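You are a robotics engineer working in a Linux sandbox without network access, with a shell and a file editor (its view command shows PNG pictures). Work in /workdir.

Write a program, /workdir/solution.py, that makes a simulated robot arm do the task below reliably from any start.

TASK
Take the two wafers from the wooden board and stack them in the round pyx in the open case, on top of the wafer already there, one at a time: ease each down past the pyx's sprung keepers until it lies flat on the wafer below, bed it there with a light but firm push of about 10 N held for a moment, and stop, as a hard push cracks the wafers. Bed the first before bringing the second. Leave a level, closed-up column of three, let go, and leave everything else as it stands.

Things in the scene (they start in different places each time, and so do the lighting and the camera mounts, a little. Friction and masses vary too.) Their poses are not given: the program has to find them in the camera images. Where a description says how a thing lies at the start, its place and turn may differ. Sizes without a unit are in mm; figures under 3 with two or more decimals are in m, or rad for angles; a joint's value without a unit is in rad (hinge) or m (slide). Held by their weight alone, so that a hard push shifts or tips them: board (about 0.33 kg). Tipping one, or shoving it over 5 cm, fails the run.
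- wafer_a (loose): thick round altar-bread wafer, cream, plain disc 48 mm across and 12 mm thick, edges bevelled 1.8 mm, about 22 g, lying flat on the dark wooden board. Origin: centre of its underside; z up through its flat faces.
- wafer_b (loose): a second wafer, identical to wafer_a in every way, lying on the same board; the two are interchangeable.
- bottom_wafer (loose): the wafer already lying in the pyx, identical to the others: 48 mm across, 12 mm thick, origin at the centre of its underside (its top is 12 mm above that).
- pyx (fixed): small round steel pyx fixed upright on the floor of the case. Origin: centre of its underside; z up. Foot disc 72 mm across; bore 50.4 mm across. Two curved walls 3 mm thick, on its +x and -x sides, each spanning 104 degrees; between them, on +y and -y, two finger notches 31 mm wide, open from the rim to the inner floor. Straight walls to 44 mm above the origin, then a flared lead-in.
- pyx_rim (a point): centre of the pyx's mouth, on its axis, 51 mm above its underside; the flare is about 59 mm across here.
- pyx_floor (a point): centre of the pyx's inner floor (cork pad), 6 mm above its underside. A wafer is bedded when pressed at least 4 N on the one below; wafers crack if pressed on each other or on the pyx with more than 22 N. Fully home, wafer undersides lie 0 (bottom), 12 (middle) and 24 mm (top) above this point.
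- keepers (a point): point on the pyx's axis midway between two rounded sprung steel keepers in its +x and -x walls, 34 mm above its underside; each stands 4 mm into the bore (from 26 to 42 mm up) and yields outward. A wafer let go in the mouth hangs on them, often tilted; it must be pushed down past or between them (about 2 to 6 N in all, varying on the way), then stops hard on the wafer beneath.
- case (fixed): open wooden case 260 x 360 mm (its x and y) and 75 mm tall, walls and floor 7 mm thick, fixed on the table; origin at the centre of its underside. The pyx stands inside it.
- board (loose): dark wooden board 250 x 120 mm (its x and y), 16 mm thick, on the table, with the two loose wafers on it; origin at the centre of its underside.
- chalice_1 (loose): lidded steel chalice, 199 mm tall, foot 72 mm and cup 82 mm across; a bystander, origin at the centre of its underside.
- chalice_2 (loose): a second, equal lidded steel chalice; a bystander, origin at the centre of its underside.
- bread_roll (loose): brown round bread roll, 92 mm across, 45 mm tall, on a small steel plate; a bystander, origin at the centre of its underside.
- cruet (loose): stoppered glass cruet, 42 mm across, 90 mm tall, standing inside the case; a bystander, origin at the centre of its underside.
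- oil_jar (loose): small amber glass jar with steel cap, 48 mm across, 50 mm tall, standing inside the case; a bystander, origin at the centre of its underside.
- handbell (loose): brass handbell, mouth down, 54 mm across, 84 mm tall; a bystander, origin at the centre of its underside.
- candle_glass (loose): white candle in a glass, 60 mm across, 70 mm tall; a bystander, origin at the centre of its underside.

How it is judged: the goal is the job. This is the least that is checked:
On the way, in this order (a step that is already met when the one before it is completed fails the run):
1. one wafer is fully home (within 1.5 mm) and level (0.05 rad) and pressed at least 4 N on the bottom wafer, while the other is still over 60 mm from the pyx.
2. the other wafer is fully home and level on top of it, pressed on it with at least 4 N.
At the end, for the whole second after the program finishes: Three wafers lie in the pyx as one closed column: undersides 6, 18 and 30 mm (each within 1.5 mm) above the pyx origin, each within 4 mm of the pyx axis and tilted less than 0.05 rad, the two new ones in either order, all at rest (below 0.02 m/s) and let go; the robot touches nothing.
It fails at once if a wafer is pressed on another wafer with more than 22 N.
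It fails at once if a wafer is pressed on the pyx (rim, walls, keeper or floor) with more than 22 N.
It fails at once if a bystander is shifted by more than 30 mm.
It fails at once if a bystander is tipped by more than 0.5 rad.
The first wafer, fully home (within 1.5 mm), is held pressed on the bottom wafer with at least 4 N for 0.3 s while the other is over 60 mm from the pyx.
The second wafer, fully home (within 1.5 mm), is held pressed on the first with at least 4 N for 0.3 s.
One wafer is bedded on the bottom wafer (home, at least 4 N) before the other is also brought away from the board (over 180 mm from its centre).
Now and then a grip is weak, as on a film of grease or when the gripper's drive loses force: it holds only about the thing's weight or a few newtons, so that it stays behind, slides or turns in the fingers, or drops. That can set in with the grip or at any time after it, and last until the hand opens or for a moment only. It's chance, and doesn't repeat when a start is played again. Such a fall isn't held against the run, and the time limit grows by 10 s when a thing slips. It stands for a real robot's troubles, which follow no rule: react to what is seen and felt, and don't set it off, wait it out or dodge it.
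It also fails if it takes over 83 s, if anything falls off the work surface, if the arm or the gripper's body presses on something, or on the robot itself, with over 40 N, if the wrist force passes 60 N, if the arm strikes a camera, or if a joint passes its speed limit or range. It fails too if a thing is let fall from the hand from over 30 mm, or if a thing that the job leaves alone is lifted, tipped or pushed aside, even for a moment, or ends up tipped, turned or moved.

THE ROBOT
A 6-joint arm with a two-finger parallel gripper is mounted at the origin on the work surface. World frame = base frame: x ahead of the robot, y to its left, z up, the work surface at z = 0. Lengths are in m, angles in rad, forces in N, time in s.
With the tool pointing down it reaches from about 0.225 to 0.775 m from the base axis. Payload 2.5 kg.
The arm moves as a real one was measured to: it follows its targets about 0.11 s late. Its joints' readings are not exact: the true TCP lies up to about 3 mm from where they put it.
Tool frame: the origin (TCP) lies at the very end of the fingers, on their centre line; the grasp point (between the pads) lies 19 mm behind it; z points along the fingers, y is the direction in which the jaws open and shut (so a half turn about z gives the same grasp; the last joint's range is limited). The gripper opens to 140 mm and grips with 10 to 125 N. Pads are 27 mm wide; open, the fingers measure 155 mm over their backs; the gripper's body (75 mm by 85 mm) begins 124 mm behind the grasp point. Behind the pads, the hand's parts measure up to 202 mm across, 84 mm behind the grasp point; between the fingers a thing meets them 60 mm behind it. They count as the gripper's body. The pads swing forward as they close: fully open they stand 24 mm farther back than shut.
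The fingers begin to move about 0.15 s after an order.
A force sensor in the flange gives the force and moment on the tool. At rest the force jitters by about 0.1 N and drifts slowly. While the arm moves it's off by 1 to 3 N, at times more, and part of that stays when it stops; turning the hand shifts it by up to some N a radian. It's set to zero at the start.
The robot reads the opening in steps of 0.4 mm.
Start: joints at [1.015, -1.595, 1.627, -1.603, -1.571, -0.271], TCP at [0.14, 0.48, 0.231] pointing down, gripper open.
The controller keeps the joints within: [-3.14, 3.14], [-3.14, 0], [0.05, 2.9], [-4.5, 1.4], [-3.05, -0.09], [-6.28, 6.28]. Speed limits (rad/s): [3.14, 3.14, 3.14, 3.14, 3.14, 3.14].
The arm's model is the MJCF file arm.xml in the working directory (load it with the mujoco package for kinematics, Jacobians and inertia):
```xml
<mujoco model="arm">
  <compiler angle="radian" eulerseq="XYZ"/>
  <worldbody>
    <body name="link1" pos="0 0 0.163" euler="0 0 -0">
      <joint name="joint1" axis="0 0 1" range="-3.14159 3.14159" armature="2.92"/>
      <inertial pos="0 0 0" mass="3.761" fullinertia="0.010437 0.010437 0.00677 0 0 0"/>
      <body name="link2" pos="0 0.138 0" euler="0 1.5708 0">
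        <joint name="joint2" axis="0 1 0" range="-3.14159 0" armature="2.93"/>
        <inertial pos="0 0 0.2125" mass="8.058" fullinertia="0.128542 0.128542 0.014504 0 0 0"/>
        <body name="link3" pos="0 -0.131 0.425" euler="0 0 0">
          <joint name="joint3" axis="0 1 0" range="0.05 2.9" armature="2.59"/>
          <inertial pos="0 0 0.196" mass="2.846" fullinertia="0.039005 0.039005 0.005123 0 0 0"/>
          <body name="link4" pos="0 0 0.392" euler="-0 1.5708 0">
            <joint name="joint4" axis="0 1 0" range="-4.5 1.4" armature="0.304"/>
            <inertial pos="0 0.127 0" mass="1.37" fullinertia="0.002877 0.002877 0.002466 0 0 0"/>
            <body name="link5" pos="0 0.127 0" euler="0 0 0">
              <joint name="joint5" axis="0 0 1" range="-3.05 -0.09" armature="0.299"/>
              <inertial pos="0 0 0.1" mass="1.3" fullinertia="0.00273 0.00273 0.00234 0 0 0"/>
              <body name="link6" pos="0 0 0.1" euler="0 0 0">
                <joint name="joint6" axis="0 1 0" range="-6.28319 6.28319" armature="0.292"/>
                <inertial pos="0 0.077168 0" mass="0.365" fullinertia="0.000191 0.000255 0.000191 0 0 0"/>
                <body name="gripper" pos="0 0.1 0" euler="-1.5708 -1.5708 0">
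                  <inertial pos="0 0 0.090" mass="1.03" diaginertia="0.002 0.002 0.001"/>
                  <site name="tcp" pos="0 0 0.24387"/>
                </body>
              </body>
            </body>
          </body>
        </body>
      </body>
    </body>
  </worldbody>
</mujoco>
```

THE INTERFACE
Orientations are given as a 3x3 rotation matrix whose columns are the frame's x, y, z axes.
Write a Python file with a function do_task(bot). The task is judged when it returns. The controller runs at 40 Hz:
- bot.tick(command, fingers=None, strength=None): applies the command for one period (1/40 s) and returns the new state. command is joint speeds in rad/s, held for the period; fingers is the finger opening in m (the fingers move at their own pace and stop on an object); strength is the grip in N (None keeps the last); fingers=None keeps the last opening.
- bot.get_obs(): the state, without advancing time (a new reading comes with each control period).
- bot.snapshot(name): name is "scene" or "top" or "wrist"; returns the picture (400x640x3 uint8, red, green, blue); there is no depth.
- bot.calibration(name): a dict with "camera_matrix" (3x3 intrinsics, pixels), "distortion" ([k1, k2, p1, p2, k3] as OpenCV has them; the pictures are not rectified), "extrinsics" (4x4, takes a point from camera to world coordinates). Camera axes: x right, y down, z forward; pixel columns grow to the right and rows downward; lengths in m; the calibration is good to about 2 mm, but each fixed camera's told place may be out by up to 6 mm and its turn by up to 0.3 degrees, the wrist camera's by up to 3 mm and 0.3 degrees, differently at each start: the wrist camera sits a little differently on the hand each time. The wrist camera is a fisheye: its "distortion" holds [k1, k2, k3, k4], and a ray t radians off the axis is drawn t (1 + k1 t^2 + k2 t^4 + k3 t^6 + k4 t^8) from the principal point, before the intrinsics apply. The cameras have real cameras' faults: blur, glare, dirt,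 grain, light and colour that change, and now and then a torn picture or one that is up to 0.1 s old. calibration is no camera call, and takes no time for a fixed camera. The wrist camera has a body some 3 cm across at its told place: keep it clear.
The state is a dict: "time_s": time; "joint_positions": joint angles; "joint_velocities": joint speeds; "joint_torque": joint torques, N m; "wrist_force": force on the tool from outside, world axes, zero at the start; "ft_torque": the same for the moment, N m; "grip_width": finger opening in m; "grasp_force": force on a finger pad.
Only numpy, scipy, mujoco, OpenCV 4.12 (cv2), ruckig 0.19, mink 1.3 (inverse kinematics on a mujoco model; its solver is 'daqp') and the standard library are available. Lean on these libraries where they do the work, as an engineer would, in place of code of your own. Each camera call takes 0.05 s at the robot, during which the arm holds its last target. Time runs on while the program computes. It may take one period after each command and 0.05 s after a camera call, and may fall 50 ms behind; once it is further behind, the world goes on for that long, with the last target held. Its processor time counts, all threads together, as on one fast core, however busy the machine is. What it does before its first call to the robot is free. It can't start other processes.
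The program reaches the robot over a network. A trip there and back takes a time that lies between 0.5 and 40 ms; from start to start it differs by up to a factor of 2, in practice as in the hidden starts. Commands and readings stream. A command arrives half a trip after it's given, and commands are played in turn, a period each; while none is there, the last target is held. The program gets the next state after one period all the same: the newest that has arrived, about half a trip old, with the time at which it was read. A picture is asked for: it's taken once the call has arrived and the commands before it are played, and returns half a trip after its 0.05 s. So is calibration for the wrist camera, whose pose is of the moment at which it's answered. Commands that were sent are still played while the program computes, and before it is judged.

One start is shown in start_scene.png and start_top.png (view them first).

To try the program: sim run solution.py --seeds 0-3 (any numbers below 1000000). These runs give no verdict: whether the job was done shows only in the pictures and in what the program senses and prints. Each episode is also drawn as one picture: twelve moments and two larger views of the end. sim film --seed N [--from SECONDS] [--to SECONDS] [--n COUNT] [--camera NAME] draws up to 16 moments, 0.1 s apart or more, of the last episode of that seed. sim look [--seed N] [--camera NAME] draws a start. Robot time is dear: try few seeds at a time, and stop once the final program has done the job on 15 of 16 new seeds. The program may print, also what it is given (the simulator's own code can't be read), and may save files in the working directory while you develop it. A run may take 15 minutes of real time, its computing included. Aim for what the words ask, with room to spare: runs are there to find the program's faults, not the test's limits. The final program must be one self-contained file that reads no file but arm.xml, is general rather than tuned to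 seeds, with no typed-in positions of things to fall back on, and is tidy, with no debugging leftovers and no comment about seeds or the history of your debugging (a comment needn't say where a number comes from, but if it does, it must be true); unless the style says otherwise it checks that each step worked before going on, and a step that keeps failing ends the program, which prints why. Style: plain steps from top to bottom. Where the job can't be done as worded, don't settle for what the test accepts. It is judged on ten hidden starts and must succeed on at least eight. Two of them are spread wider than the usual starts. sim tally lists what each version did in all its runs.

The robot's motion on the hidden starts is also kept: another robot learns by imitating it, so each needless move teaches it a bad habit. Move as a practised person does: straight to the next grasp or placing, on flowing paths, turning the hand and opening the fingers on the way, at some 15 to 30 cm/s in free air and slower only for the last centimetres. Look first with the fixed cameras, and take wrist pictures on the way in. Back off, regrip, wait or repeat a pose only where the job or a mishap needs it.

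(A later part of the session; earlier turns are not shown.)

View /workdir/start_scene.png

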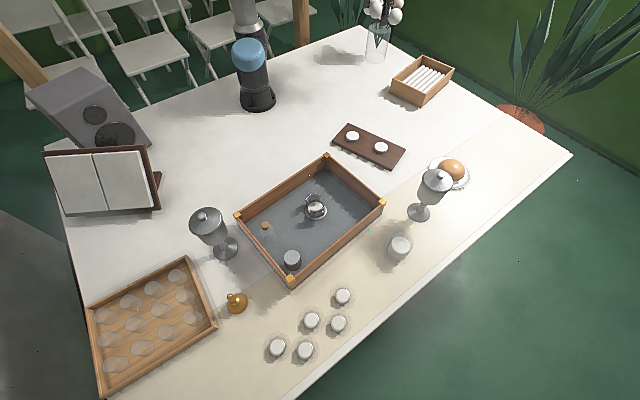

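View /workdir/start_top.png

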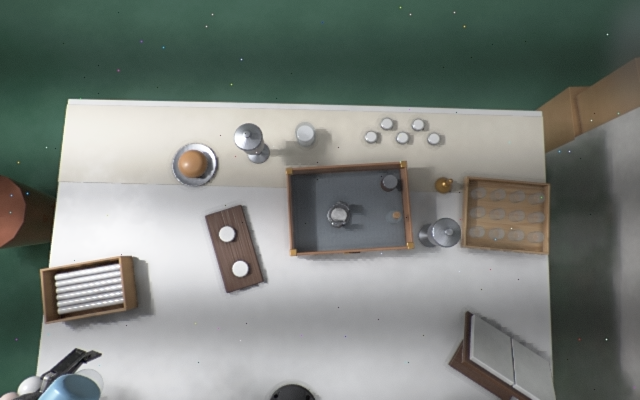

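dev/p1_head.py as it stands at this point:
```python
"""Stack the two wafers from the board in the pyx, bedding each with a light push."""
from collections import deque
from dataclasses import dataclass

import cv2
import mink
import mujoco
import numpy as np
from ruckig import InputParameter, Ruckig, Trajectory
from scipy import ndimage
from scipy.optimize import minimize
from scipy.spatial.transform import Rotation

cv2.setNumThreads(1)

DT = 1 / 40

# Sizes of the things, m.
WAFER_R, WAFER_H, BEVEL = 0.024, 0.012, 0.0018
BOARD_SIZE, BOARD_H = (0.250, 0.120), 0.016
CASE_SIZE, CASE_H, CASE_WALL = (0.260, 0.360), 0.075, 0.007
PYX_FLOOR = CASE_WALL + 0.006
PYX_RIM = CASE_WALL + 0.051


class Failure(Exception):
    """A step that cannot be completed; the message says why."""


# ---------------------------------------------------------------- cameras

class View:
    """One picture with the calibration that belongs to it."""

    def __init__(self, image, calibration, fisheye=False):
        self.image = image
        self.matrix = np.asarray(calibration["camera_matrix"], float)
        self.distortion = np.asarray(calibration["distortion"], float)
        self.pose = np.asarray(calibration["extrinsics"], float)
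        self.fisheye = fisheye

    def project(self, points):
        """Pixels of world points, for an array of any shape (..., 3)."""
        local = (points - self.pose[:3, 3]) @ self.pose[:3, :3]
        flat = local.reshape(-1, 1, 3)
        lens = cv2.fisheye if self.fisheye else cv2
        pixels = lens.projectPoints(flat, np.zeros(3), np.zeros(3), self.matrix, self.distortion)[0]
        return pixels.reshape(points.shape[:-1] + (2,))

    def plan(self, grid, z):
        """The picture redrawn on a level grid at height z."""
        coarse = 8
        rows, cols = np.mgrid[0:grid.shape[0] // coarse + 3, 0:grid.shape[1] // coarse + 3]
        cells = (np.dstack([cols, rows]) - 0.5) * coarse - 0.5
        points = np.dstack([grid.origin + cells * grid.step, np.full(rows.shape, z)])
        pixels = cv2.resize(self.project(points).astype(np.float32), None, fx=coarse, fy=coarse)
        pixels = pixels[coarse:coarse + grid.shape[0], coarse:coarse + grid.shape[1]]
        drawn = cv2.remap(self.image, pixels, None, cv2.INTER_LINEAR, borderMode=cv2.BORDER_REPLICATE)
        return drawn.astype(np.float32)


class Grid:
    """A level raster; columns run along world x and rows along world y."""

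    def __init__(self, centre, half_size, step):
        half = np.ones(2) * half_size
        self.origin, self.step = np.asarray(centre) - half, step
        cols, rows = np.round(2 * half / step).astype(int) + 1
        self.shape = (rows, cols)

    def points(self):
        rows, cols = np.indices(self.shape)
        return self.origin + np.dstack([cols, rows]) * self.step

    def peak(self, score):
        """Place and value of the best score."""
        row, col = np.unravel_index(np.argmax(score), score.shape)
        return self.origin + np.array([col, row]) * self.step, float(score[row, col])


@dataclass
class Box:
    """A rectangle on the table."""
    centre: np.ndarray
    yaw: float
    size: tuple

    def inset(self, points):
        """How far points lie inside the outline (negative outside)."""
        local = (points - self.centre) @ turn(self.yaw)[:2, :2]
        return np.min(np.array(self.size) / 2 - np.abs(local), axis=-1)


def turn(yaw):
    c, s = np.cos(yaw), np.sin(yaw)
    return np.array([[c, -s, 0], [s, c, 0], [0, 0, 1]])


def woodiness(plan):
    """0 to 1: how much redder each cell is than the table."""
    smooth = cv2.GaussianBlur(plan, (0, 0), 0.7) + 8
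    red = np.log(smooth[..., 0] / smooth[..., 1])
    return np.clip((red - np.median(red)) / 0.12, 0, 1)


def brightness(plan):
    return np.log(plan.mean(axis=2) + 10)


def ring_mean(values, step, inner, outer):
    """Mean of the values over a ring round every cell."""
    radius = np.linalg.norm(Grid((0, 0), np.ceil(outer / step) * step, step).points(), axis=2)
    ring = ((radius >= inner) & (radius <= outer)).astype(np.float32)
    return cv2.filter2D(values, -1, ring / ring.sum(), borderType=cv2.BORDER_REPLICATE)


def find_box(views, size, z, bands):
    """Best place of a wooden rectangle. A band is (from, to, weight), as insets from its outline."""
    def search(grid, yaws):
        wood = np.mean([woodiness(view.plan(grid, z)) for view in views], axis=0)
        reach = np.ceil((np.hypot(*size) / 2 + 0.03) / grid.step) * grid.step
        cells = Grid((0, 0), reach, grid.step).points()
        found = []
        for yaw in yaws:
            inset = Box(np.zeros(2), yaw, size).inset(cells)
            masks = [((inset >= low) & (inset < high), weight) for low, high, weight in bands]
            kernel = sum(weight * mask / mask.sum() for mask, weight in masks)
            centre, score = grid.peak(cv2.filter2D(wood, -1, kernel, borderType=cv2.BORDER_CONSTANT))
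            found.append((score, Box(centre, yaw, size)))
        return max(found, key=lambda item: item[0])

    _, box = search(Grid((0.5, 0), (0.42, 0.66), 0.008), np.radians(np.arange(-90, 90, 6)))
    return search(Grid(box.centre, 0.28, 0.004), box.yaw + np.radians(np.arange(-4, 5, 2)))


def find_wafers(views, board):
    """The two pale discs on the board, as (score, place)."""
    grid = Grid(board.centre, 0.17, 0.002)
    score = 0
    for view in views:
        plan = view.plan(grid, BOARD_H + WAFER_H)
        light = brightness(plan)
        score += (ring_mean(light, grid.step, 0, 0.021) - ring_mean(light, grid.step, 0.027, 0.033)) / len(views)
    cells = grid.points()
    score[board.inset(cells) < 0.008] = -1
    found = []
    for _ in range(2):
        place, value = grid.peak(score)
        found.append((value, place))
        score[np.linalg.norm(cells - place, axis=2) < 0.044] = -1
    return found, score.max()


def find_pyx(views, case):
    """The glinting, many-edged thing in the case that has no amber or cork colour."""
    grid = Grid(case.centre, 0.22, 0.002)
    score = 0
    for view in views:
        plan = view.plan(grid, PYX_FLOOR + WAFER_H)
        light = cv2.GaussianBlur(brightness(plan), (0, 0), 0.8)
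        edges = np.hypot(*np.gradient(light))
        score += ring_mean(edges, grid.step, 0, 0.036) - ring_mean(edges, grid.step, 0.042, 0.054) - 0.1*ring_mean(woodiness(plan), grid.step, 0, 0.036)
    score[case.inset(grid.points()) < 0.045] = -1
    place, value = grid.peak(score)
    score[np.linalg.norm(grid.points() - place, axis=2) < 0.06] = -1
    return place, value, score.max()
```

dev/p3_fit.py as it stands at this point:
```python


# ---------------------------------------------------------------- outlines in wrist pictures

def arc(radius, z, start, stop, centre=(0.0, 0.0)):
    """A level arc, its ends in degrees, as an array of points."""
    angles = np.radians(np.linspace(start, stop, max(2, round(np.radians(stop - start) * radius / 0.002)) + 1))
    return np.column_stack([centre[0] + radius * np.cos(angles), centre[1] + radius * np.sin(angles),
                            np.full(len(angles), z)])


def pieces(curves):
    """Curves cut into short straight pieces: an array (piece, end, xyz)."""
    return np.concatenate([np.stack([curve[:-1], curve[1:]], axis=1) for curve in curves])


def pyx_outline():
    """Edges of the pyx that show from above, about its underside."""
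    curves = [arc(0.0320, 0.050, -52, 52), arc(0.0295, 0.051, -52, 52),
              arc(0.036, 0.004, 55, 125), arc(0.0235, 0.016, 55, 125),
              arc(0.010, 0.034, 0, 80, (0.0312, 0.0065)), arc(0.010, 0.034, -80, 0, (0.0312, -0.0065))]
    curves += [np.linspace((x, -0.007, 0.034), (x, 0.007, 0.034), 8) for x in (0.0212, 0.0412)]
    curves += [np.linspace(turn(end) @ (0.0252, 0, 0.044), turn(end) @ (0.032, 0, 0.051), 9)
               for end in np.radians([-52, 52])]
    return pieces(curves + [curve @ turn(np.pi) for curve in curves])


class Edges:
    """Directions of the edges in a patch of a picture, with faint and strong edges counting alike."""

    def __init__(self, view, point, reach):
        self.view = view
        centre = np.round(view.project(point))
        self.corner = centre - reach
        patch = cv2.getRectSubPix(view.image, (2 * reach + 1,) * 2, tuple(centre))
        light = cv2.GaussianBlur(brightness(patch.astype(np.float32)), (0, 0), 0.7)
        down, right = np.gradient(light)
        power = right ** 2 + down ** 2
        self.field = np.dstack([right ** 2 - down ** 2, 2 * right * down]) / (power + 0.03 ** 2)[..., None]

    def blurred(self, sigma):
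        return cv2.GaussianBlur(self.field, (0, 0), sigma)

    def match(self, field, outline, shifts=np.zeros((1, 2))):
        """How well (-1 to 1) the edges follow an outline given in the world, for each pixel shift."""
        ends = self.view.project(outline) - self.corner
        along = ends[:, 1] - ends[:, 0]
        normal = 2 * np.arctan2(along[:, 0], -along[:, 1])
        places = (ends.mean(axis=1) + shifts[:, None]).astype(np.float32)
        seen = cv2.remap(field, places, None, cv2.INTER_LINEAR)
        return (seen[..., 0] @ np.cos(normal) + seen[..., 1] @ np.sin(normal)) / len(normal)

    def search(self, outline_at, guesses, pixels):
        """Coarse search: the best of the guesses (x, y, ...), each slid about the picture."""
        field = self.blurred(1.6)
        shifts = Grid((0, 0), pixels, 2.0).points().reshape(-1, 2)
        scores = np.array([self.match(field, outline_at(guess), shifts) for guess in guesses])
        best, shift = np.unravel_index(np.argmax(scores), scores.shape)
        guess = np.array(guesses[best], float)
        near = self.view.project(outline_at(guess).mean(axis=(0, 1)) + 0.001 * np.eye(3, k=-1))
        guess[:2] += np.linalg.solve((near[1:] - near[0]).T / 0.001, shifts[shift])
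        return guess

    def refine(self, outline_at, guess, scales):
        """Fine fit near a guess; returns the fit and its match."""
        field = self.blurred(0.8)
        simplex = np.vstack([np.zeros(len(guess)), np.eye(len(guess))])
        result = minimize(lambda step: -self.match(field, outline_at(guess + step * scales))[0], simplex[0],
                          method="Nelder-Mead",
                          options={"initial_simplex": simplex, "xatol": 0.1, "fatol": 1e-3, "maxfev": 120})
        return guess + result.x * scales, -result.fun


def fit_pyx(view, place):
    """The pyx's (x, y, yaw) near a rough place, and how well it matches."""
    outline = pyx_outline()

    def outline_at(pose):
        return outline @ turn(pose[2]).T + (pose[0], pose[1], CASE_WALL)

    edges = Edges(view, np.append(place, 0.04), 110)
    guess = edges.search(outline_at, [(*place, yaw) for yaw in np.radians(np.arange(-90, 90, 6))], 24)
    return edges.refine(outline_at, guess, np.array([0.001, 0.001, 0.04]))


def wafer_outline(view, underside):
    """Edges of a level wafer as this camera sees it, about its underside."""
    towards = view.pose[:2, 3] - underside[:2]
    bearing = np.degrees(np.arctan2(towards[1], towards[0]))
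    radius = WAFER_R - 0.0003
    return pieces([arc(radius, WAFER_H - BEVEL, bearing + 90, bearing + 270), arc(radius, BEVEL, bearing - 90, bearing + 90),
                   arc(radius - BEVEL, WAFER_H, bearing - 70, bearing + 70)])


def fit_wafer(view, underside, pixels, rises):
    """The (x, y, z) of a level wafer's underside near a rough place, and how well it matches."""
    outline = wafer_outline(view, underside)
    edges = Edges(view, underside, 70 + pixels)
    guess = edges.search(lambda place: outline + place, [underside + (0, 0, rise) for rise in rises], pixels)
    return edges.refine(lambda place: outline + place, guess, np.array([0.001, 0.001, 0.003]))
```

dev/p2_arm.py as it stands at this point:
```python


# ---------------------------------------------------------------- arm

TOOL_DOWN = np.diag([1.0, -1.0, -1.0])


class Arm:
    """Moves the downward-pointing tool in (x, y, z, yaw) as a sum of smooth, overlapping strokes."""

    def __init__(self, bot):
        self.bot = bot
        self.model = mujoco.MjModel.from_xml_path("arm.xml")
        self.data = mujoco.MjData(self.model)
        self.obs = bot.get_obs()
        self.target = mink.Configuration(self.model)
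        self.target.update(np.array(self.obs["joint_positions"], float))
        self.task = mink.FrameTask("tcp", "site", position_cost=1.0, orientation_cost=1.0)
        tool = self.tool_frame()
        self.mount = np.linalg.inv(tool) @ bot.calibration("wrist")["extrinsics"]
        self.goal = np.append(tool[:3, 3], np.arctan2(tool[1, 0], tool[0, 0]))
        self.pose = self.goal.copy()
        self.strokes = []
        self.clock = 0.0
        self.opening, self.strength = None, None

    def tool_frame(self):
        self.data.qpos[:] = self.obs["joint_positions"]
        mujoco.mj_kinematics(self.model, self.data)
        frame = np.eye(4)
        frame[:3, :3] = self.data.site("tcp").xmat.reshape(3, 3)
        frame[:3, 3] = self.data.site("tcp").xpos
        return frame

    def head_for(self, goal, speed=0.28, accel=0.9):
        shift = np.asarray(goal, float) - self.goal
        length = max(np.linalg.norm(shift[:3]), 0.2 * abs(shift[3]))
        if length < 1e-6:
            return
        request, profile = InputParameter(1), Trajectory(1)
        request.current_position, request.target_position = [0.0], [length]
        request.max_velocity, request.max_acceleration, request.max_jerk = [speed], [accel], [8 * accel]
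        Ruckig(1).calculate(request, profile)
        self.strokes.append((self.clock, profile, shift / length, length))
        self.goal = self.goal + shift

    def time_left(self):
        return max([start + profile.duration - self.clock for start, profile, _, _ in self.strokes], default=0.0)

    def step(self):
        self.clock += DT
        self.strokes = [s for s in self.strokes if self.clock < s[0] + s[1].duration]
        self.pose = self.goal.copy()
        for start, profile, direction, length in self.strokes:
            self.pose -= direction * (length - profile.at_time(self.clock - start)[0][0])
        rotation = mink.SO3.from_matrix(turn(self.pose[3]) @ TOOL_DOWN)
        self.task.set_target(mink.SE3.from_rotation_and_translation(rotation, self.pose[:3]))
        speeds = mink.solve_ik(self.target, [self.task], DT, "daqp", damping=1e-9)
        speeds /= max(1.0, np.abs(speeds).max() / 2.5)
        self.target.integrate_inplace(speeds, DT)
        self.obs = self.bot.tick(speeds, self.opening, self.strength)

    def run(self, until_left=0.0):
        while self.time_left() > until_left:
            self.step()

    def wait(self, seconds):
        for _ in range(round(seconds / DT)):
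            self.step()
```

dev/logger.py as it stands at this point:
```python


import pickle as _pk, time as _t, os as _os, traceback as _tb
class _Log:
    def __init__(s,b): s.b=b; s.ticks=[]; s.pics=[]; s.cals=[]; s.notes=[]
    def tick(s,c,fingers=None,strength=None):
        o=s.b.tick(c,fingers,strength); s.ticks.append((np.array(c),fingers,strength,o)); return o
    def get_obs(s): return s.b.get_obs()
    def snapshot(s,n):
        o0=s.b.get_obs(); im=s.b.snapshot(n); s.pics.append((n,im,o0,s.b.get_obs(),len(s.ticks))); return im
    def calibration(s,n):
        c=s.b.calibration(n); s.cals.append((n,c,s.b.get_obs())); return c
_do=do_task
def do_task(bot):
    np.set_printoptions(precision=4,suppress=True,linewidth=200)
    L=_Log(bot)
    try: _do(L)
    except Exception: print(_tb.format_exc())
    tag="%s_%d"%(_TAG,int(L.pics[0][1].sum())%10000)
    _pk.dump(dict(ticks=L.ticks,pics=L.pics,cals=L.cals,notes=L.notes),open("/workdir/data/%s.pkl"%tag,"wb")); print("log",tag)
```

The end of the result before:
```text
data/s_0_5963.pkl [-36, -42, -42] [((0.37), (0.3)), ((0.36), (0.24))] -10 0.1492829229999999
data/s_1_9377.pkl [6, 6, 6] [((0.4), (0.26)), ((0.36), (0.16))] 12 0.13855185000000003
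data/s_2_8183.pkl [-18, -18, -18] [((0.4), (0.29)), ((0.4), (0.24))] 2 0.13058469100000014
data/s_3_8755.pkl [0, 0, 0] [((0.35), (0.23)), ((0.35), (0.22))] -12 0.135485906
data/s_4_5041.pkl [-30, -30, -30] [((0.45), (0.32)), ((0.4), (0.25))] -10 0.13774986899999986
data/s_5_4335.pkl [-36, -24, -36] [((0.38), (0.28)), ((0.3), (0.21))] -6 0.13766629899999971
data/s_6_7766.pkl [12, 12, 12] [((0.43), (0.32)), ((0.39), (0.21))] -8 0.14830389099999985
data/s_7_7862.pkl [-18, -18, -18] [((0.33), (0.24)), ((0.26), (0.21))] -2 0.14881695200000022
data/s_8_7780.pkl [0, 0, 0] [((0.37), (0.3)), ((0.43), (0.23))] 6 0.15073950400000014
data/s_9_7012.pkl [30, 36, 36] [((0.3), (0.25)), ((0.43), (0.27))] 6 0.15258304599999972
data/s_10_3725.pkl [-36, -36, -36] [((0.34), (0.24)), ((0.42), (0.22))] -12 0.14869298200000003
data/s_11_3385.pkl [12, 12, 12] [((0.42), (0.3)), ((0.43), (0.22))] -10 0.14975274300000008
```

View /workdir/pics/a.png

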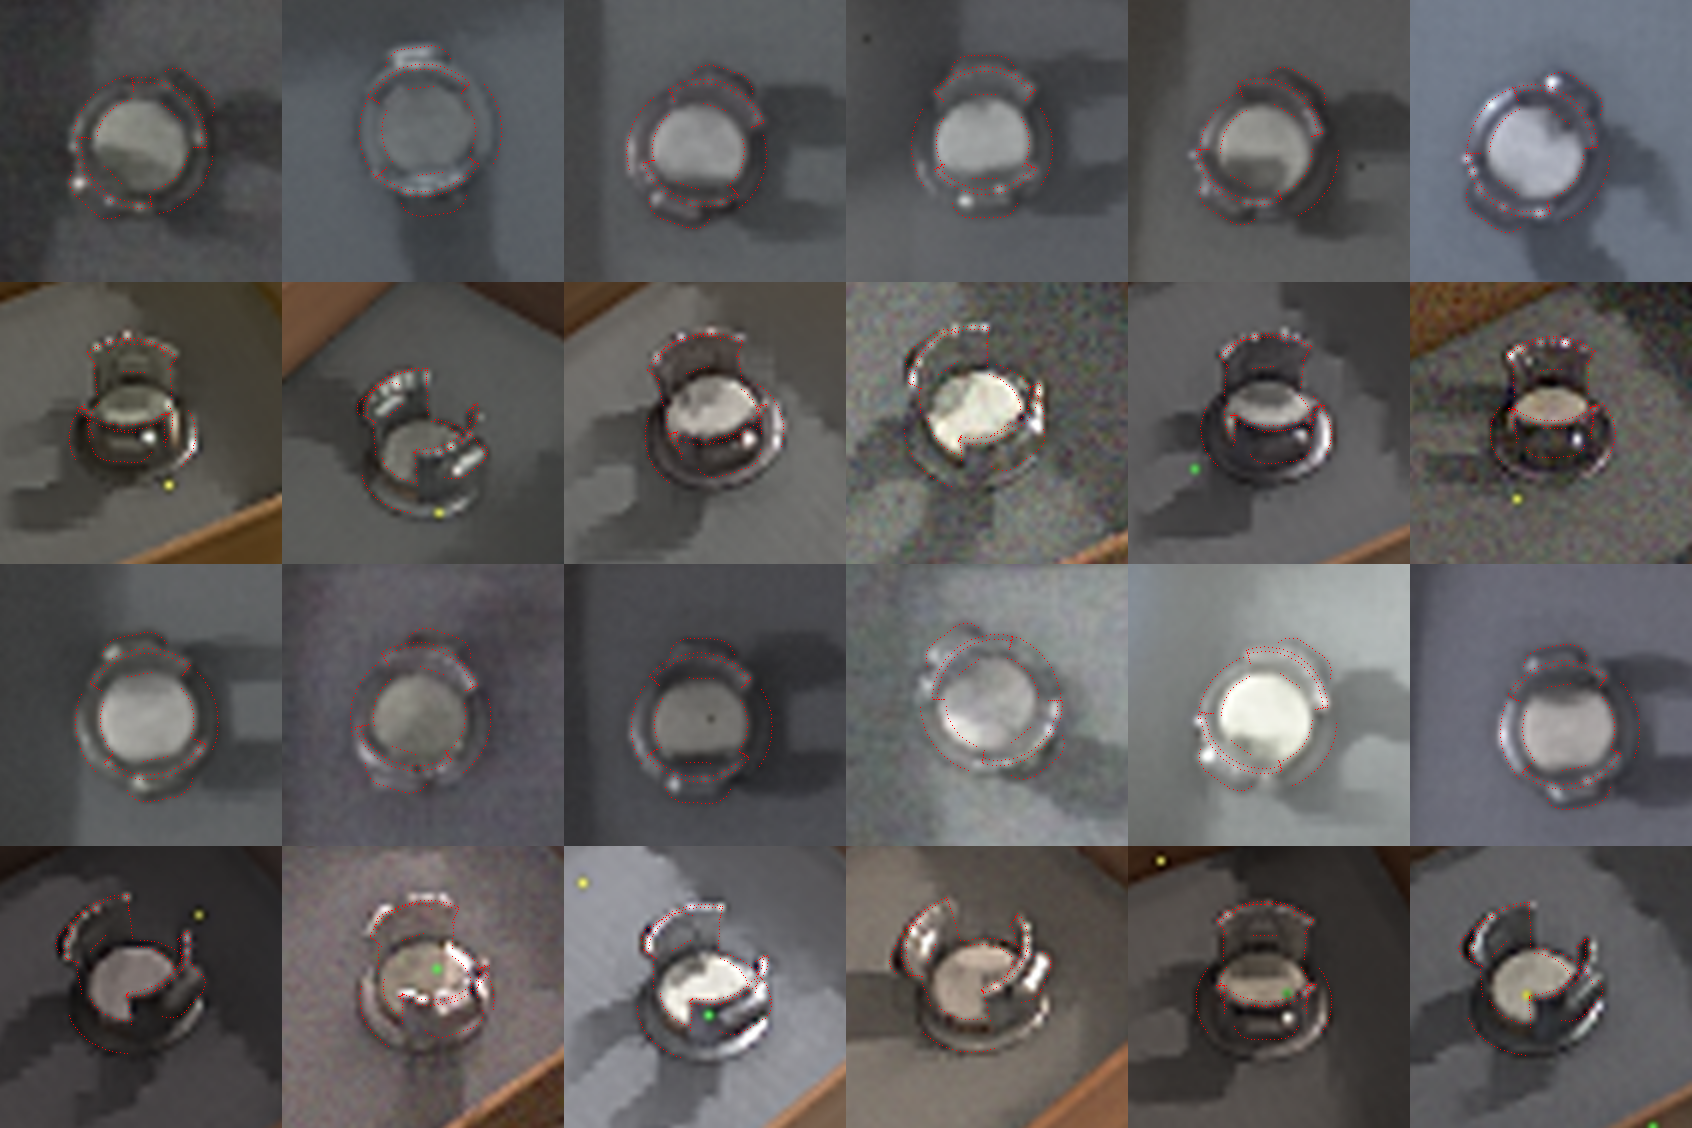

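```bash
cd /workdir; cat > solution.py <<'E'
"""Stack the two wafers from the board in the pyx, bedding each with a light push.

The fixed cameras give rough places, the wrist camera the fine ones, and the
wrist force guides each wafer past the keepers and onto the one below.
"""
from dataclasses import dataclass

import cv2
import mink
import mujoco
import numpy as np
from ruckig import InputParameter, Ruckig, Trajectory
from scipy.optimize import minimize

cv2.setNumThreads(1)

DT = 1 / 40

# The things: sizes, and heights above the table (m).
WAFER_R, WAFER_H, BEVEL = 0.024, 0.012, 0.0018
BOARD_SIZE, BOARD_H = (0.250, 0.120), 0.016
CASE_SIZE, CASE_H, CASE_WALL = (0.260, 0.360), 0.075, 0.007
PYX_FLOOR, PYX_RIM = CASE_WALL + 0.006, CASE_WALL + 0.051

# The hand.
OPENING = 0.070         # m, round a wafer
GRIP = 35.0             # N
TCP_RISE = 0.003        # m, TCP above the underside of a held wafer
TRAVEL_Z = 0.105        # m, TCP height that clears the case
PUSH = 10.0             # N, on the wafer below
PUSH_TIME = 0.6         # s
TRIES = 4


class Failure(Exception):
    """The job cannot go on; the message says why."""


class Dropped(Exception):
    """The wafer is no longer in the hand."""


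def turn(yaw):
    c, s = np.cos(yaw), np.sin(yaw)
    return np.array([[c, -s, 0], [s, c, 0], [0, 0, 1]])


# ---------------------------------------------------------------- pictures

class Grid:
    """A level raster; columns run along x and rows along y."""

    def __init__(self, centre, half_size, step):
        half = np.ones(2) * half_size
        self.origin, self.step = np.asarray(centre) - half, step
        cols, rows = np.round(2 * half / step).astype(int) + 1
        self.shape = (rows, cols)

    def points(self):
        rows, cols = np.indices(self.shape)
        return self.origin + np.dstack([cols, rows]) * self.step

    def peak(self, score):
        """Place and value of the best score."""
        row, col = np.unravel_index(np.argmax(score), score.shape)
        return self.origin + np.array([col, row]) * self.step, float(score[row, col])


@dataclass
class View:
    """One picture with the calibration that belongs to it."""
    image: np.ndarray
    matrix: np.ndarray
    distortion: np.ndarray
    pose: np.ndarray
    fisheye: bool = False

    def project(self, points):
        """Pixels of world points, given as an array of shape (..., 3)."""
        local = ((points - self.pose[:3, 3]) @ self.pose[:3, :3]).reshape(-1, 1, 3)
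        lens = cv2.fisheye if self.fisheye else cv2
        pixels = lens.projectPoints(local, np.zeros(3), np.zeros(3), self.matrix, self.distortion)[0]
        return pixels.reshape(points.shape[:-1] + (2,))

    def plan(self, grid, z):
        """The picture redrawn on a grid at height z. Every eighth cell is projected, the rest interpolated."""
        rows, cols = np.indices((grid.shape[0] // 8 + 3, grid.shape[1] // 8 + 3))
        cells = 8 * np.dstack([cols, rows]) - 4.5
        points = np.dstack([grid.origin + cells * grid.step, np.full(rows.shape, z)])
        pixels = cv2.resize(self.project(points).astype(np.float32), None, fx=8, fy=8)
        pixels = pixels[8:8 + grid.shape[0], 8:8 + grid.shape[1]]
        drawn = cv2.remap(self.image, pixels, None, cv2.INTER_LINEAR, borderMode=cv2.BORDER_REPLICATE)
        return drawn.astype(np.float32)

    def enlarged(self, factor):
        matrix = self.matrix * [[factor], [factor], [1]]
        matrix[:2, 2] += (factor - 1) / 2
        image = cv2.resize(self.image, None, fx=factor, fy=factor, interpolation=cv2.INTER_CUBIC)
        return View(image, matrix, self.distortion, self.pose, self.fisheye)


def brightness(image):
    return np.log(image.mean(axis=2, dtype=np.float32) + 10)


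def woodiness(plan):
    """0 to 1: how much redder each cell is than most of the picture."""
    smooth = cv2.GaussianBlur(plan, (0, 0), 0.7) + 8
    red = np.log(smooth[..., 0] / smooth[..., 1])
    return np.clip((red - np.median(red)) / 0.12, 0, 1)


def edge_field(image):
    """Edge directions as doubled-angle vectors, in which faint and strong edges count nearly alike."""
    down, right = np.gradient(cv2.GaussianBlur(brightness(image), (0, 0), 0.7))
    power = right ** 2 + down ** 2 + 0.03 ** 2
    return np.dstack([right ** 2 - down ** 2, 2 * right * down]) / power[..., None]


def kernel_cells(reach, step):
    return Grid((0, 0), np.ceil(reach / step) * step, step).points()


def ring_mean(values, step, inner, outer):
    """Mean of the values over a ring round every cell."""
    radius = np.linalg.norm(kernel_cells(outer, step), axis=2)
    ring = ((radius >= inner) & (radius <= outer)).astype(np.float32)
    return cv2.filter2D(values, -1, ring / ring.sum(), borderType=cv2.BORDER_REPLICATE)


# ---------------------------------------------------------------- outlines

def arc(radius, z, start, stop, centre=(0.0, 0.0)):
    """Points about 2 mm apart on a level arc whose ends are given in degrees."""
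    angles = np.radians(np.linspace(start, stop, round(np.radians(stop - start) * radius / 0.002) + 1))
    return np.column_stack([centre[0] + radius * np.cos(angles), centre[1] + radius * np.sin(angles),
                            np.full(len(angles), z)])


def pieces(curves):
    """Curves cut into short straight pieces: an array (piece, end, xyz)."""
    return np.concatenate([np.stack([curve[:-1], curve[1:]], axis=1) for curve in curves])


def pyx_outline(from_side):
    """Visible edges of the pyx, about its origin."""
    ends = [turn(angle) for angle in np.radians([-52, 52])]
    half = [arc(0.0320, 0.050, -52, 52), arc(0.0295, 0.051, -52, 52)]                           # rim
    half += [np.linspace(end @ (0.0252, 0, 0.044), end @ (0.032, 0, 0.051), 9) for end in ends]  # wall ends
    half += [arc(0.036, 0.004, 55, 125), arc(0.0235, 0.016, 55, 125)]                           # foot, wafer
    half += [np.linspace((x, -0.007, 0.034), (x, 0.007, 0.034), 8) for x in (0.0212, 0.0412)]   # keeper
    half += [arc(0.010, 0.034, 0, 80, (0.0312, 0.0065)), arc(0.010, 0.034, -80, 0, (0.0312, -0.0065))]
    if from_side:
        half += [np.linspace(end @ (0.027, 0, 0.016), end @ (0.027, 0, 0.044), 10) for end in ends]
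    return pieces(half + [curve @ turn(np.pi) for curve in half])


def wafer_outline(towards_camera):
    """Visible edges of a level wafer, about the centre of its underside."""
    near = np.degrees(np.arctan2(towards_camera[1], towards_camera[0]))
    return pieces([arc(WAFER_R, WAFER_H - BEVEL, near + 90, near + 270), arc(WAFER_R, BEVEL, near - 90, near + 90),
                   arc(WAFER_R - BEVEL, WAFER_H, near - 70, near + 70)])


class OutlineFit:
    """Fits an outline, standing at a known height, to the edges near a rough place. Poses are (x, y, yaw)."""

    def __init__(self, view, outline, origin, reach):
        self.view, self.outline, self.origin = view, outline, origin
        middle = origin + outline.mean(axis=(0, 1))
        centre, *beside = view.project(middle + 0.001 * np.eye(3, k=-1))
        self.pixels_per_m = np.transpose(beside - centre) / 0.001
        scale = np.linalg.norm(self.pixels_per_m, 2)
        self.shifts = Grid((0, 0), np.ceil(reach * scale / 2) * 2, 2.0).points().reshape(-1, 2)
        half = int((reach + 0.05) * scale)
        self.corner = np.round(centre) - half
        self.field = edge_field(cv2.getRectSubPix(view.image, (2 * half + 1,) * 2, tuple(np.round(centre))))

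    def match(self, field, pose, shifts):
        """How well (-1 to 1) the edges follow the outline, for each shift in pixels."""
        ends = self.view.project(self.outline @ turn(pose[2]).T + (*pose[:2], self.origin[2])) - self.corner
        along = ends[:, 1] - ends[:, 0]
        normal = 2 * np.arctan2(along[:, 0], -along[:, 1], dtype=np.float32)
        places = ends.mean(axis=1, dtype=np.float32) + shifts.astype(np.float32)[:, None]
        seen = cv2.remap(field, places, None, cv2.INTER_LINEAR)
        return seen.reshape(len(shifts), -1) @ np.column_stack([np.cos(normal), np.sin(normal)]).ravel() / len(ends)

    def search(self, yaws, blur=1.4):
        """The best pose for each yaw, and the matches."""
        field = cv2.GaussianBlur(self.field, (0, 0), blur)
        matches = np.array([self.match(field, (*self.origin[:2], yaw), self.shifts) for yaw in yaws])
        places = self.origin[:2] + np.linalg.solve(self.pixels_per_m, self.shifts[matches.argmax(axis=1)].T).T
        return np.column_stack([places, yaws]), matches.max(axis=1)

    def best(self, yaws=(0.0,)):
        """The best pose, refined, and its match. With a single yaw, that yaw is kept."""
        poses, matches = self.search(yaws)
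        field = cv2.GaussianBlur(self.field, (0, 0), 0.8)
        steps = np.diag([0.001, 0.001, 0.04])[:3 if len(yaws) > 1 else 2]
        start, simplex = poses[matches.argmax()], np.eye(len(steps) + 1, len(steps), k=-1)
        result = minimize(lambda step: -self.match(field, start + step @ steps, np.zeros((1, 2)))[0],
                          simplex[0], method="Nelder-Mead",
                          options={"initial_simplex": simplex, "xatol": 0.05, "fatol": 1e-3, "maxfev": 100})
        return start + result.x @ steps, -result.fun


def fit_wafer(view, underside, reach):
    """The underside's centre of the wafer near a rough place, and how well it matches."""
    pose, match = OutlineFit(view, wafer_outline(view.pose[:3, 3] - underside), underside, reach).best()
    return np.append(pose[:2], underside[2]), match


# ---------------------------------------------------------------- survey with the fixed cameras

@dataclass
class Box:
    """A rectangle on the table."""
    centre: np.ndarray
    yaw: float
    size: tuple

    def inset(self, points):
        """How far points lie inside the outline (negative outside)."""
        local = np.abs((points - self.centre) @ turn(self.yaw)[:2, :2])
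        return np.minimum(self.size[0] / 2 - local[..., 0], self.size[1] / 2 - local[..., 1])


@dataclass
class Scene:
    """What is known about the table."""
    top: View               # the top camera's picture from the start
    board: Box
    case: Box
    wafers: list            # undersides of the wafers that still wait on the board
    pyx: np.ndarray         # x, y, yaw
    pyx_seen: bool = False  # whether the wrist camera has measured it


def find_box(views, name, size, z, bands):
    """The wooden rectangle of this size. A band is (from, to, weight of wood there), as insets from the outline."""
    def search(grid, yaws):
        wood = np.mean([woodiness(view.plan(grid, z)) for view in views], axis=0)
        cells = kernel_cells(np.hypot(*size) / 2 + 0.03, grid.step)
        found = []
        for yaw in yaws:
            inset = Box(np.zeros(2), yaw, size).inset(cells)
            masks = [((inset >= low) & (inset < high), weight) for low, high, weight in bands]
            kernel = sum(weight * mask / mask.sum() for mask, weight in masks)
            centre, score = grid.peak(cv2.filter2D(wood, -1, kernel, borderType=cv2.BORDER_CONSTANT))
            found.append((Box(centre, yaw, size), score))
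        return max(found, key=lambda item: item[1])

    within_reach = Grid((0.5, 0), (0.42, 0.66), 0.008)
    box, _ = search(within_reach, np.radians(np.arange(-90, 90, 6)))
    box, score = search(Grid(box.centre, 0.28, 0.004), box.yaw + np.radians(np.arange(-4, 5, 2)))
    if score < 0.35:
        raise Failure(f"the {name} is not to be seen")
    return box


def find_wafers(views, board):
    """Undersides of the two pale discs on the board."""
    grid = Grid(board.centre, 0.17, 0.002)
    light = np.mean([brightness(view.plan(grid, BOARD_H + WAFER_H)) for view in views], axis=0)
    score = ring_mean(light, grid.step, 0, 0.021) - ring_mean(light, grid.step, 0.027, 0.033)
    score[board.inset(grid.points()) < 0.008] = -1
    wafers = []
    for _ in range(2):
        place, contrast = grid.peak(score)
        if contrast < 0.2:
            raise Failure("two wafers are not to be seen on the board")
        wafers.append(np.append(place, BOARD_H))
        score[np.linalg.norm(grid.points() - place, axis=2) < 0.044] = -1
    return wafers


def find_pyx(views, case):
    """Rough (x, y, yaw) of the pyx: the many-edged thing in the case with no amber or cork about it."""
    grid = Grid(case.centre, 0.22, 0.002)
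    score = np.zeros(grid.shape)
    for view in views:
        plan = view.plan(grid, PYX_FLOOR + WAFER_H)
        edges = np.hypot(*np.gradient(cv2.GaussianBlur(brightness(plan), (0, 0), 0.8)))
        score += ring_mean(edges - 0.1 * woodiness(plan), grid.step, 0, 0.036)
        score -= ring_mean(edges, grid.step, 0.042, 0.054)
    score[case.inset(grid.points()) < 0.045] = -1
    origin = np.append(grid.peak(score)[0], CASE_WALL)

    yaws = np.radians(np.arange(-90, 90, 6))
    poses, matches = zip(*[OutlineFit(view.enlarged(3), pyx_outline(from_side), origin, 0.018).search(yaws, 0.8)
                           for view, from_side in zip(views, (False, True))])
    best = np.argmax(np.sum(matches, axis=0))
    if np.mean(matches, axis=0)[best] < 0.2:
        raise Failure("the pyx is not to be seen in the case")
    return np.mean(poses, axis=0)[best]


def survey(bot):
    """Find everything with the top and scene cameras."""
    for tries_left in reversed(range(TRIES)):
        views = []
        for name in ("top", "scene"):
            told = bot.calibration(name)
            views.append(View(bot.snapshot(name), told["camera_matrix"], told["distortion"], told["extrinsics"]))
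        try:
            board = find_box(views, "board", BOARD_SIZE, BOARD_H, [(0, 1, 1), (-0.025, -0.005, -1)])
            case = find_box(views, "case", CASE_SIZE, CASE_H,
                            [(-0.002, 0.010, 1), (-0.03, -0.01, -0.5), (0.04, 1, -0.5)])
            return Scene(views[0], board, case, find_wafers(views, board), find_pyx(views, case))
        except Failure:
            if not tries_left:
                raise


# ---------------------------------------------------------------- the arm

class Arm:
    """Moves the downward-pointing tool in (x, y, z, yaw) as a sum of smooth, overlapping strokes."""

    def __init__(self, bot):
        self.bot = bot
        self.model = mujoco.MjModel.from_xml_path("arm.xml")
        self.data = mujoco.MjData(self.model)
        self.task = mink.FrameTask("tcp", "site", position_cost=1.0, orientation_cost=1.0)
        self.target = mink.Configuration(self.model)
        self.obs = bot.get_obs()
        self.target.update(np.array(self.obs["joint_positions"], float))
        tool = self.tool_frame()
        self.camera = bot.calibration("wrist")
        self.mount = np.linalg.inv(tool) @ self.camera["extrinsics"]
        self.goal = np.append(tool[:3, 3], np.arctan2(tool[1, 0], tool[0, 0]))  # where the strokes end
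        self.pose = self.goal.copy()                                           # where they have got to
        self.strokes, self.clock = [], 0.0
        self.opening = OPENING
        self.holding = False

    def tool_frame(self):
        """The tool's pose by the joint readings."""
        self.data.qpos[:] = self.obs["joint_positions"]
        mujoco.mj_kinematics(self.model, self.data)
        frame = np.eye(4)
        frame[:3, :3] = self.data.site("tcp").xmat.reshape(3, 3)
        frame[:3, 3] = self.data.site("tcp").xpos
        return frame

    def tcp(self):
        return self.tool_frame()[:3, 3]

    def force(self):
        return np.array(self.obs["wrist_force"])

    def look(self):
        """A wrist picture."""
        image = self.bot.snapshot("wrist")
        self.obs = self.bot.get_obs()
        return View(image, self.camera["camera_matrix"], self.camera["distortion"],
                    self.tool_frame() @ self.mount, fisheye=True)

    def head_for(self, xy=None, z=None, yaw=None, speed=0.28, accel=0.9):
        """Start a straight stroke on top of those under way. What is not named stays as it is."""
        goal = self.goal.copy()
        for part, value in ((slice(2), xy), (2, z), (3, yaw)):
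            if value is not None:
                goal[part] = value
        shift = goal - self.goal
        length = max(np.linalg.norm(shift[:3]), 0.2 * abs(shift[3]), 1e-6)
        request, profile = InputParameter(1), Trajectory(1)
        request.current_position, request.target_position = [0.0], [length]
        request.max_velocity, request.max_acceleration, request.max_jerk = [speed], [accel], [8 * accel]
        Ruckig(1).calculate(request, profile)
        self.strokes.append((self.clock, profile, shift / length, length))
        self.goal = goal

    def step(self, creep=(0, 0, 0)):
        """One control period, with a creeping velocity added to the strokes."""
        self.clock += DT
        self.goal[:3] += DT * np.asarray(creep)
        self.strokes = [stroke for stroke in self.strokes if self.clock < stroke[0] + stroke[1].duration]
        self.pose = self.goal.copy()
        for start, profile, direction, length in self.strokes:
            self.pose -= direction * (length - profile.at_time(self.clock - start)[0][0])
        rotation = mink.SO3.from_matrix(turn(self.pose[3]) @ np.diag([1.0, -1.0, -1.0]))
        self.task.set_target(mink.SE3.from_rotation_and_translation(rotation, self.pose[:3]))
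        speeds = mink.solve_ik(self.target, [self.task], DT, "daqp", damping=1e-9)
        speeds /= max(1.0, np.abs(speeds).max() / 2.5)
        self.target.integrate_inplace(speeds, DT)
        self.obs = self.bot.tick(speeds, self.opening, GRIP)
        if self.holding and self.obs["grip_width"] < 0.030:
            self.holding = False
            raise Dropped

    def finish(self, early=0.0):
        """Play the strokes until this many seconds before their end."""
        while any(start + profile.duration - self.clock > early for start, profile, _, _ in self.strokes):
            self.step()

    def wait(self, seconds):
        for _ in range(round(seconds / DT)):
            self.step()

    def rise(self, z=TRAVEL_Z):
        """Go straight up, and return in time for the next stroke to round the corner above the case's rim."""
        self.head_for(z=z)
        while self.pose[2] < z - 0.035:
            self.step()

    def set_fingers(self, opening):
        """Move the fingers and wait until they have arrived or stopped on something."""
        self.opening = opening
        widths = [self.obs["grip_width"]]
        while abs(widths[-1] - opening) > 0.004 and len(widths) < 60:
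            self.step()
            widths.append(self.obs["grip_width"])
            if len(widths) > 12 and np.ptp(widths[-4:]) < 0.0005:
                break


# ---------------------------------------------------------------- the steps

def grasp_yaw(scene, wafer):
    """The turn of the hand nearest the pyx's at which the fingers have room round a wafer."""
    fingers = Grid((0, 0), (0.014, OPENING / 2 + 0.008), 0.007).points()
    knuckles = Grid((0, 0), (0.020, 0.065), 0.005).points()

    def room(yaw):
        low, high = (wafer[:2] + part @ turn(yaw)[:2, :2].T for part in (fingers, knuckles))
        gaps = [np.abs(scene.case.inset(high) - CASE_WALL / 2).min() - CASE_WALL,
                np.linalg.norm(high - scene.pyx[:2], axis=2).min() - 0.038]
        gaps += [np.linalg.norm(low - other[:2], axis=2).min() - WAFER_R for other in scene.wafers]
        return min(*gaps, 0.008)

    yaws = scene.pyx[2] + np.radians(sorted(range(-90, 91, 10), key=abs))
    yaw = max(yaws, key=room)
    if room(yaw) < 0:
        raise Failure("there is no room for the fingers round the wafer")
    return yaw


def pick(arm, scene, wafer):
    """Take a wafer by its edge. Returns its underside's centre in the tool frame."""
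    arm.opening = OPENING
    arm.head_for(wafer[:2], TRAVEL_Z, grasp_yaw(scene, wafer))
    arm.finish(early=0.2)
    arm.head_for(z=wafer[2] + TCP_RISE, speed=0.11, accel=0.5)
    arm.wait(0.3)
    seen, match = fit_wafer(arm.look(), wafer, 0.018)
    print("pick fit", (seen - wafer) * 1e3, match)  #DEV
    arm.head_for(seen[:2])
    arm.finish(early=0.05)

    arm.set_fingers(0.0)
    print("grip", arm.obs["grip_width"], arm.obs["grasp_force"], arm.force())  #DEV
    arm.holding = True
    view, tool = arm.look(), arm.tool_frame()
    seen, match = fit_wafer(view, np.append(tool[:2, 3], wafer[2]), 0.008)
    held = (seen - tool[:3, 3]) @ tool[:3, :3]
    print("held", held * 1e3, match)  #DEV
    return held


def held_wafer(arm, held):
    """Where the wafer shows in the tool frame now, taken to be at the depth at which it was grasped."""
    view, tool = arm.look(), arm.tool_frame()
    seen, match = fit_wafer(view, tool[:3, 3] + tool[:3, :3] @ held, 0.008)
    now = (seen - tool[:3, 3]) @ tool[:3, :3]
    print("held change", (now - held) * 1e3, match)  #DEV
    return now


def measure_pyx(arm, scene):
    """Go to just short of the pyx, where the held wafer does not hide it, and measure it with the wrist camera."""
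    axes = turn(scene.pyx[2])[:2, :2]
    side = np.sign((arm.goal[:2] - scene.pyx[:2]) @ axes[:, 1])
    arm.head_for(scene.pyx[:2] + axes @ (-0.035, 0.05 * side), yaw=scene.pyx[2])
    arm.finish()
    arm.wait(0.15)
    fit = OutlineFit(arm.look(), pyx_outline(False), np.append(scene.pyx[:2], CASE_WALL), 0.018)
    pose, match = fit.best(scene.pyx[2] + np.radians(np.arange(-90, 90, 6)))
    print("pyx", (pose - scene.pyx) * (1e3, 1e3, 57.3), match)  #DEV
    scene.pyx, scene.pyx_seen = pose, True


def ease_down(arm, home):
    """Creep down, giving way sideways, until something firm is met; press on it. Returns the TCP height there."""
    readings = []
    for _ in range(10):
        arm.step((0, 0, -0.010))
        readings.append(arm.force())
    zero = np.mean(readings[2:], axis=0)
    pressed = 0.0
    for _ in range(round(15 / DT)):
        force = arm.force() - zero
        gap = arm.pose[2] - home
        if force[2] < 7:
            speed = np.clip(2.0 * (gap - 0.001), 0.002, 0.008)
        else:
            speed = 0.00015 * (PUSH + 1 - force[2])
        side = np.linalg.norm(force[:2])
        give = force[:2] * 0.0003 * max(0, 1 - 1.5 / max(side, 1e-6))
        arm.step((*give, -speed))
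        _T.append(np.r_[arm.obs["time_s"], (arm.tcp()[2] - home) * 1e3, gap * 1e3, force @ turn(arm.pose[3]), arm.pose[:2] * 1e3, arm.obs["grip_width"] * 1e3, arm.obs["grasp_force"]])  #DEV
        pressed = pressed + DT if force[2] > PUSH - 1 else 0.0
        if pressed >= PUSH_TIME or gap < -0.005:
            break
    return arm.tcp()[2]


def do_task(bot):
    arm = Arm(bot)
    scene = survey(bot)
    scene.wafers.sort(key=lambda wafer: np.linalg.norm(wafer[:2] - arm.goal[:2]))
    for level in (1, 2):
        held = pick(arm, scene, scene.wafers.pop(0))
        arm.rise()
        if not scene.pyx_seen:
            measure_pyx(arm, scene)
        offset = turn(scene.pyx[2]) @ (held * (1, -1, -1))
        arm.head_for(scene.pyx[:2] - offset[:2], yaw=scene.pyx[2])
        arm.finish(early=0.3)
        arm.head_for(z=PYX_RIM + 0.006 - offset[2], speed=0.12, accel=0.5)
        arm.finish(early=0.05)
        held_wafer(arm, held)
        home = PYX_FLOOR + level * WAFER_H - offset[2]
        xy = arm.goal[:2].copy()  #DEV
        z = ease_down(arm, home)
        print("end", (z - home) * 1e3, (arm.goal[:2] - xy) * 1e3)  #DEV
        held_wafer(arm, held)
        arm.holding = False
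        arm.set_fingers(OPENING)
        arm.rise()
    arm.finish()
    arm.wait(.2); arm.look()  #DEV
E
cat > dev/mk.sh <<'E'
#!/bin/bash
# usage: mk.sh tag [extra]
cd /workdir; (cat ${SRC:-solution.py}; echo "_TAG='$1'; _T=[]"; sed 's/notes=L.notes/notes=_T/' dev/logger.py; [ -n "$2" ] && cat $2) > dev/run_$1.py
E
chmod +x dev/mk.sh; dev/mk.sh a; sim run dev/run_a.py --seeds 1-3
```

```text
seed 1: ran (27.89 s, 0.33 s of it while the program computed)
  peaks (forces smoothed over 0.04 s; joint_speed as a share of its limit): {'wrist_N': 10.45, 'joint_speed': 0.21}
  printed:
    pick fit [-1.552   5.5941  0.    ] 0.7788580656051636
    grip 0.0444 34.176185249816626 [-5.3522 -0.0548  4.7601]
    held [-2.7578 -0.2125  3.3619] 0.6630340814590454
    pyx [ 1.7123 -4.4192  0.8517] 0.4739668369293213
    held change [-0.0735 -0.0353  0.    ] 0.622349739074707
    end 0.02129293388679343 [-0.3544  0.1338]
    held change [ 0.8078 -0.3627  0.0005] 0.5594838857650757
    pick fit [ 2.8861 -3.3139  0.    ] 0.7688703536987305
    grip 0.0444 34.21155597316101 [-4.5683  0.101   4.5324]
    held [-1.6399 -0.1414  3.3781] 0.6795828938484192
    held change [0. 0. 0.] 0.6510246992111206
    end 0.0056795266706460845 [-0.2067  0.0753]
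    held change [-3.075 -1.352 -0.004] 0.6530493497848511
    log a_9377
seed 2: ran (26.8 s, 0.34 s of it while the program computed)
  peaks (forces smoothed over 0.04 s; joint_speed as a share of its limit): {'wrist_N': 10.02, 'joint_speed': 0.26}
  printed:
    pick fit [-4.0797 -4.9557  0.    ] 0.7124539017677307
    grip 0.0448 34.0221539279446 [-3.6872 -0.8757  7.3284]
    held [-1.6812  2.5776  3.3311] 0.5273633599281311
    pyx [-6.5657 -2.5444  4.1015] 0.5645302534103394
    held change [-0.2843  0.0876  0.0001] 0.5353636741638184
    end 0.010717456581543772 [-0.3224  0.0606]
    held change [ 0.51   -0.1487  0.0006] 0.49002596735954285
    pick fit [-3.2547 -3.7097  0.    ] 0.7765237092971802
    grip 0.0444 34.13917719030735 [-3.536  -1.0278  5.3397]
    held [-1.1664  2.7878  3.3468] 0.5464053153991699
    held change [-0.1812  0.0911  0.0001] 0.5111597180366516
    end 0.04160316448063167 [-0.1917  0.0287]
    held change [ 0.3867 -0.0172  0.0005] 0.5596728920936584
    log a_5963
seed 3: ran (29.4 s, 0.32 s of it while the program computed)
  peaks (forces smoothed over 0.04 s; joint_speed as a share of its limit): {'wrist_N': 10.3, 'joint_speed': 0.19}
  printed:
    pick fit [-0.0386  1.9461  0.    ] 0.8126839995384216
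    grip 0.0448 34.00037958403118 [-1.9149 -3.016   6.1067]
    held [-1.0567  1.4847  3.3565] 0.6041114926338196
    pyx [-2.923   0.4408 -1.6403] 0.5602256655693054
    held change [-0.5101 -0.245   0.0003] 0.5160534381866455
    end -0.10502764664872127 [-0.5203  0.3245]
    held change [-6.4424  2.2872 -0.0113] 0.5338031649589539
    pick fit [-0.0211  0.7214  0.    ] 0.7792535424232483
    grip 0.0444 34.1235340788262 [-0.9459 -2.4508  5.2259]
    held [-1.6613  1.5462  3.3656] 0.5727884769439697
    held change [-0.0129 -0.3312  0.    ] 0.5165956616401672
    end -0.07655805733611937 [-0.4475  0.2643]
    held change [ 0.6024 -0.3277  0.0009] 0.6015738248825073
    log a_8183
seed 1 drawn, picture: /workdir/pics/film_19_1.png
seed 2 drawn, picture: /workdir/pics/film_19_2.png
seed 3 drawn, picture: /workdir/pics/film_19_3.png
3 run
```

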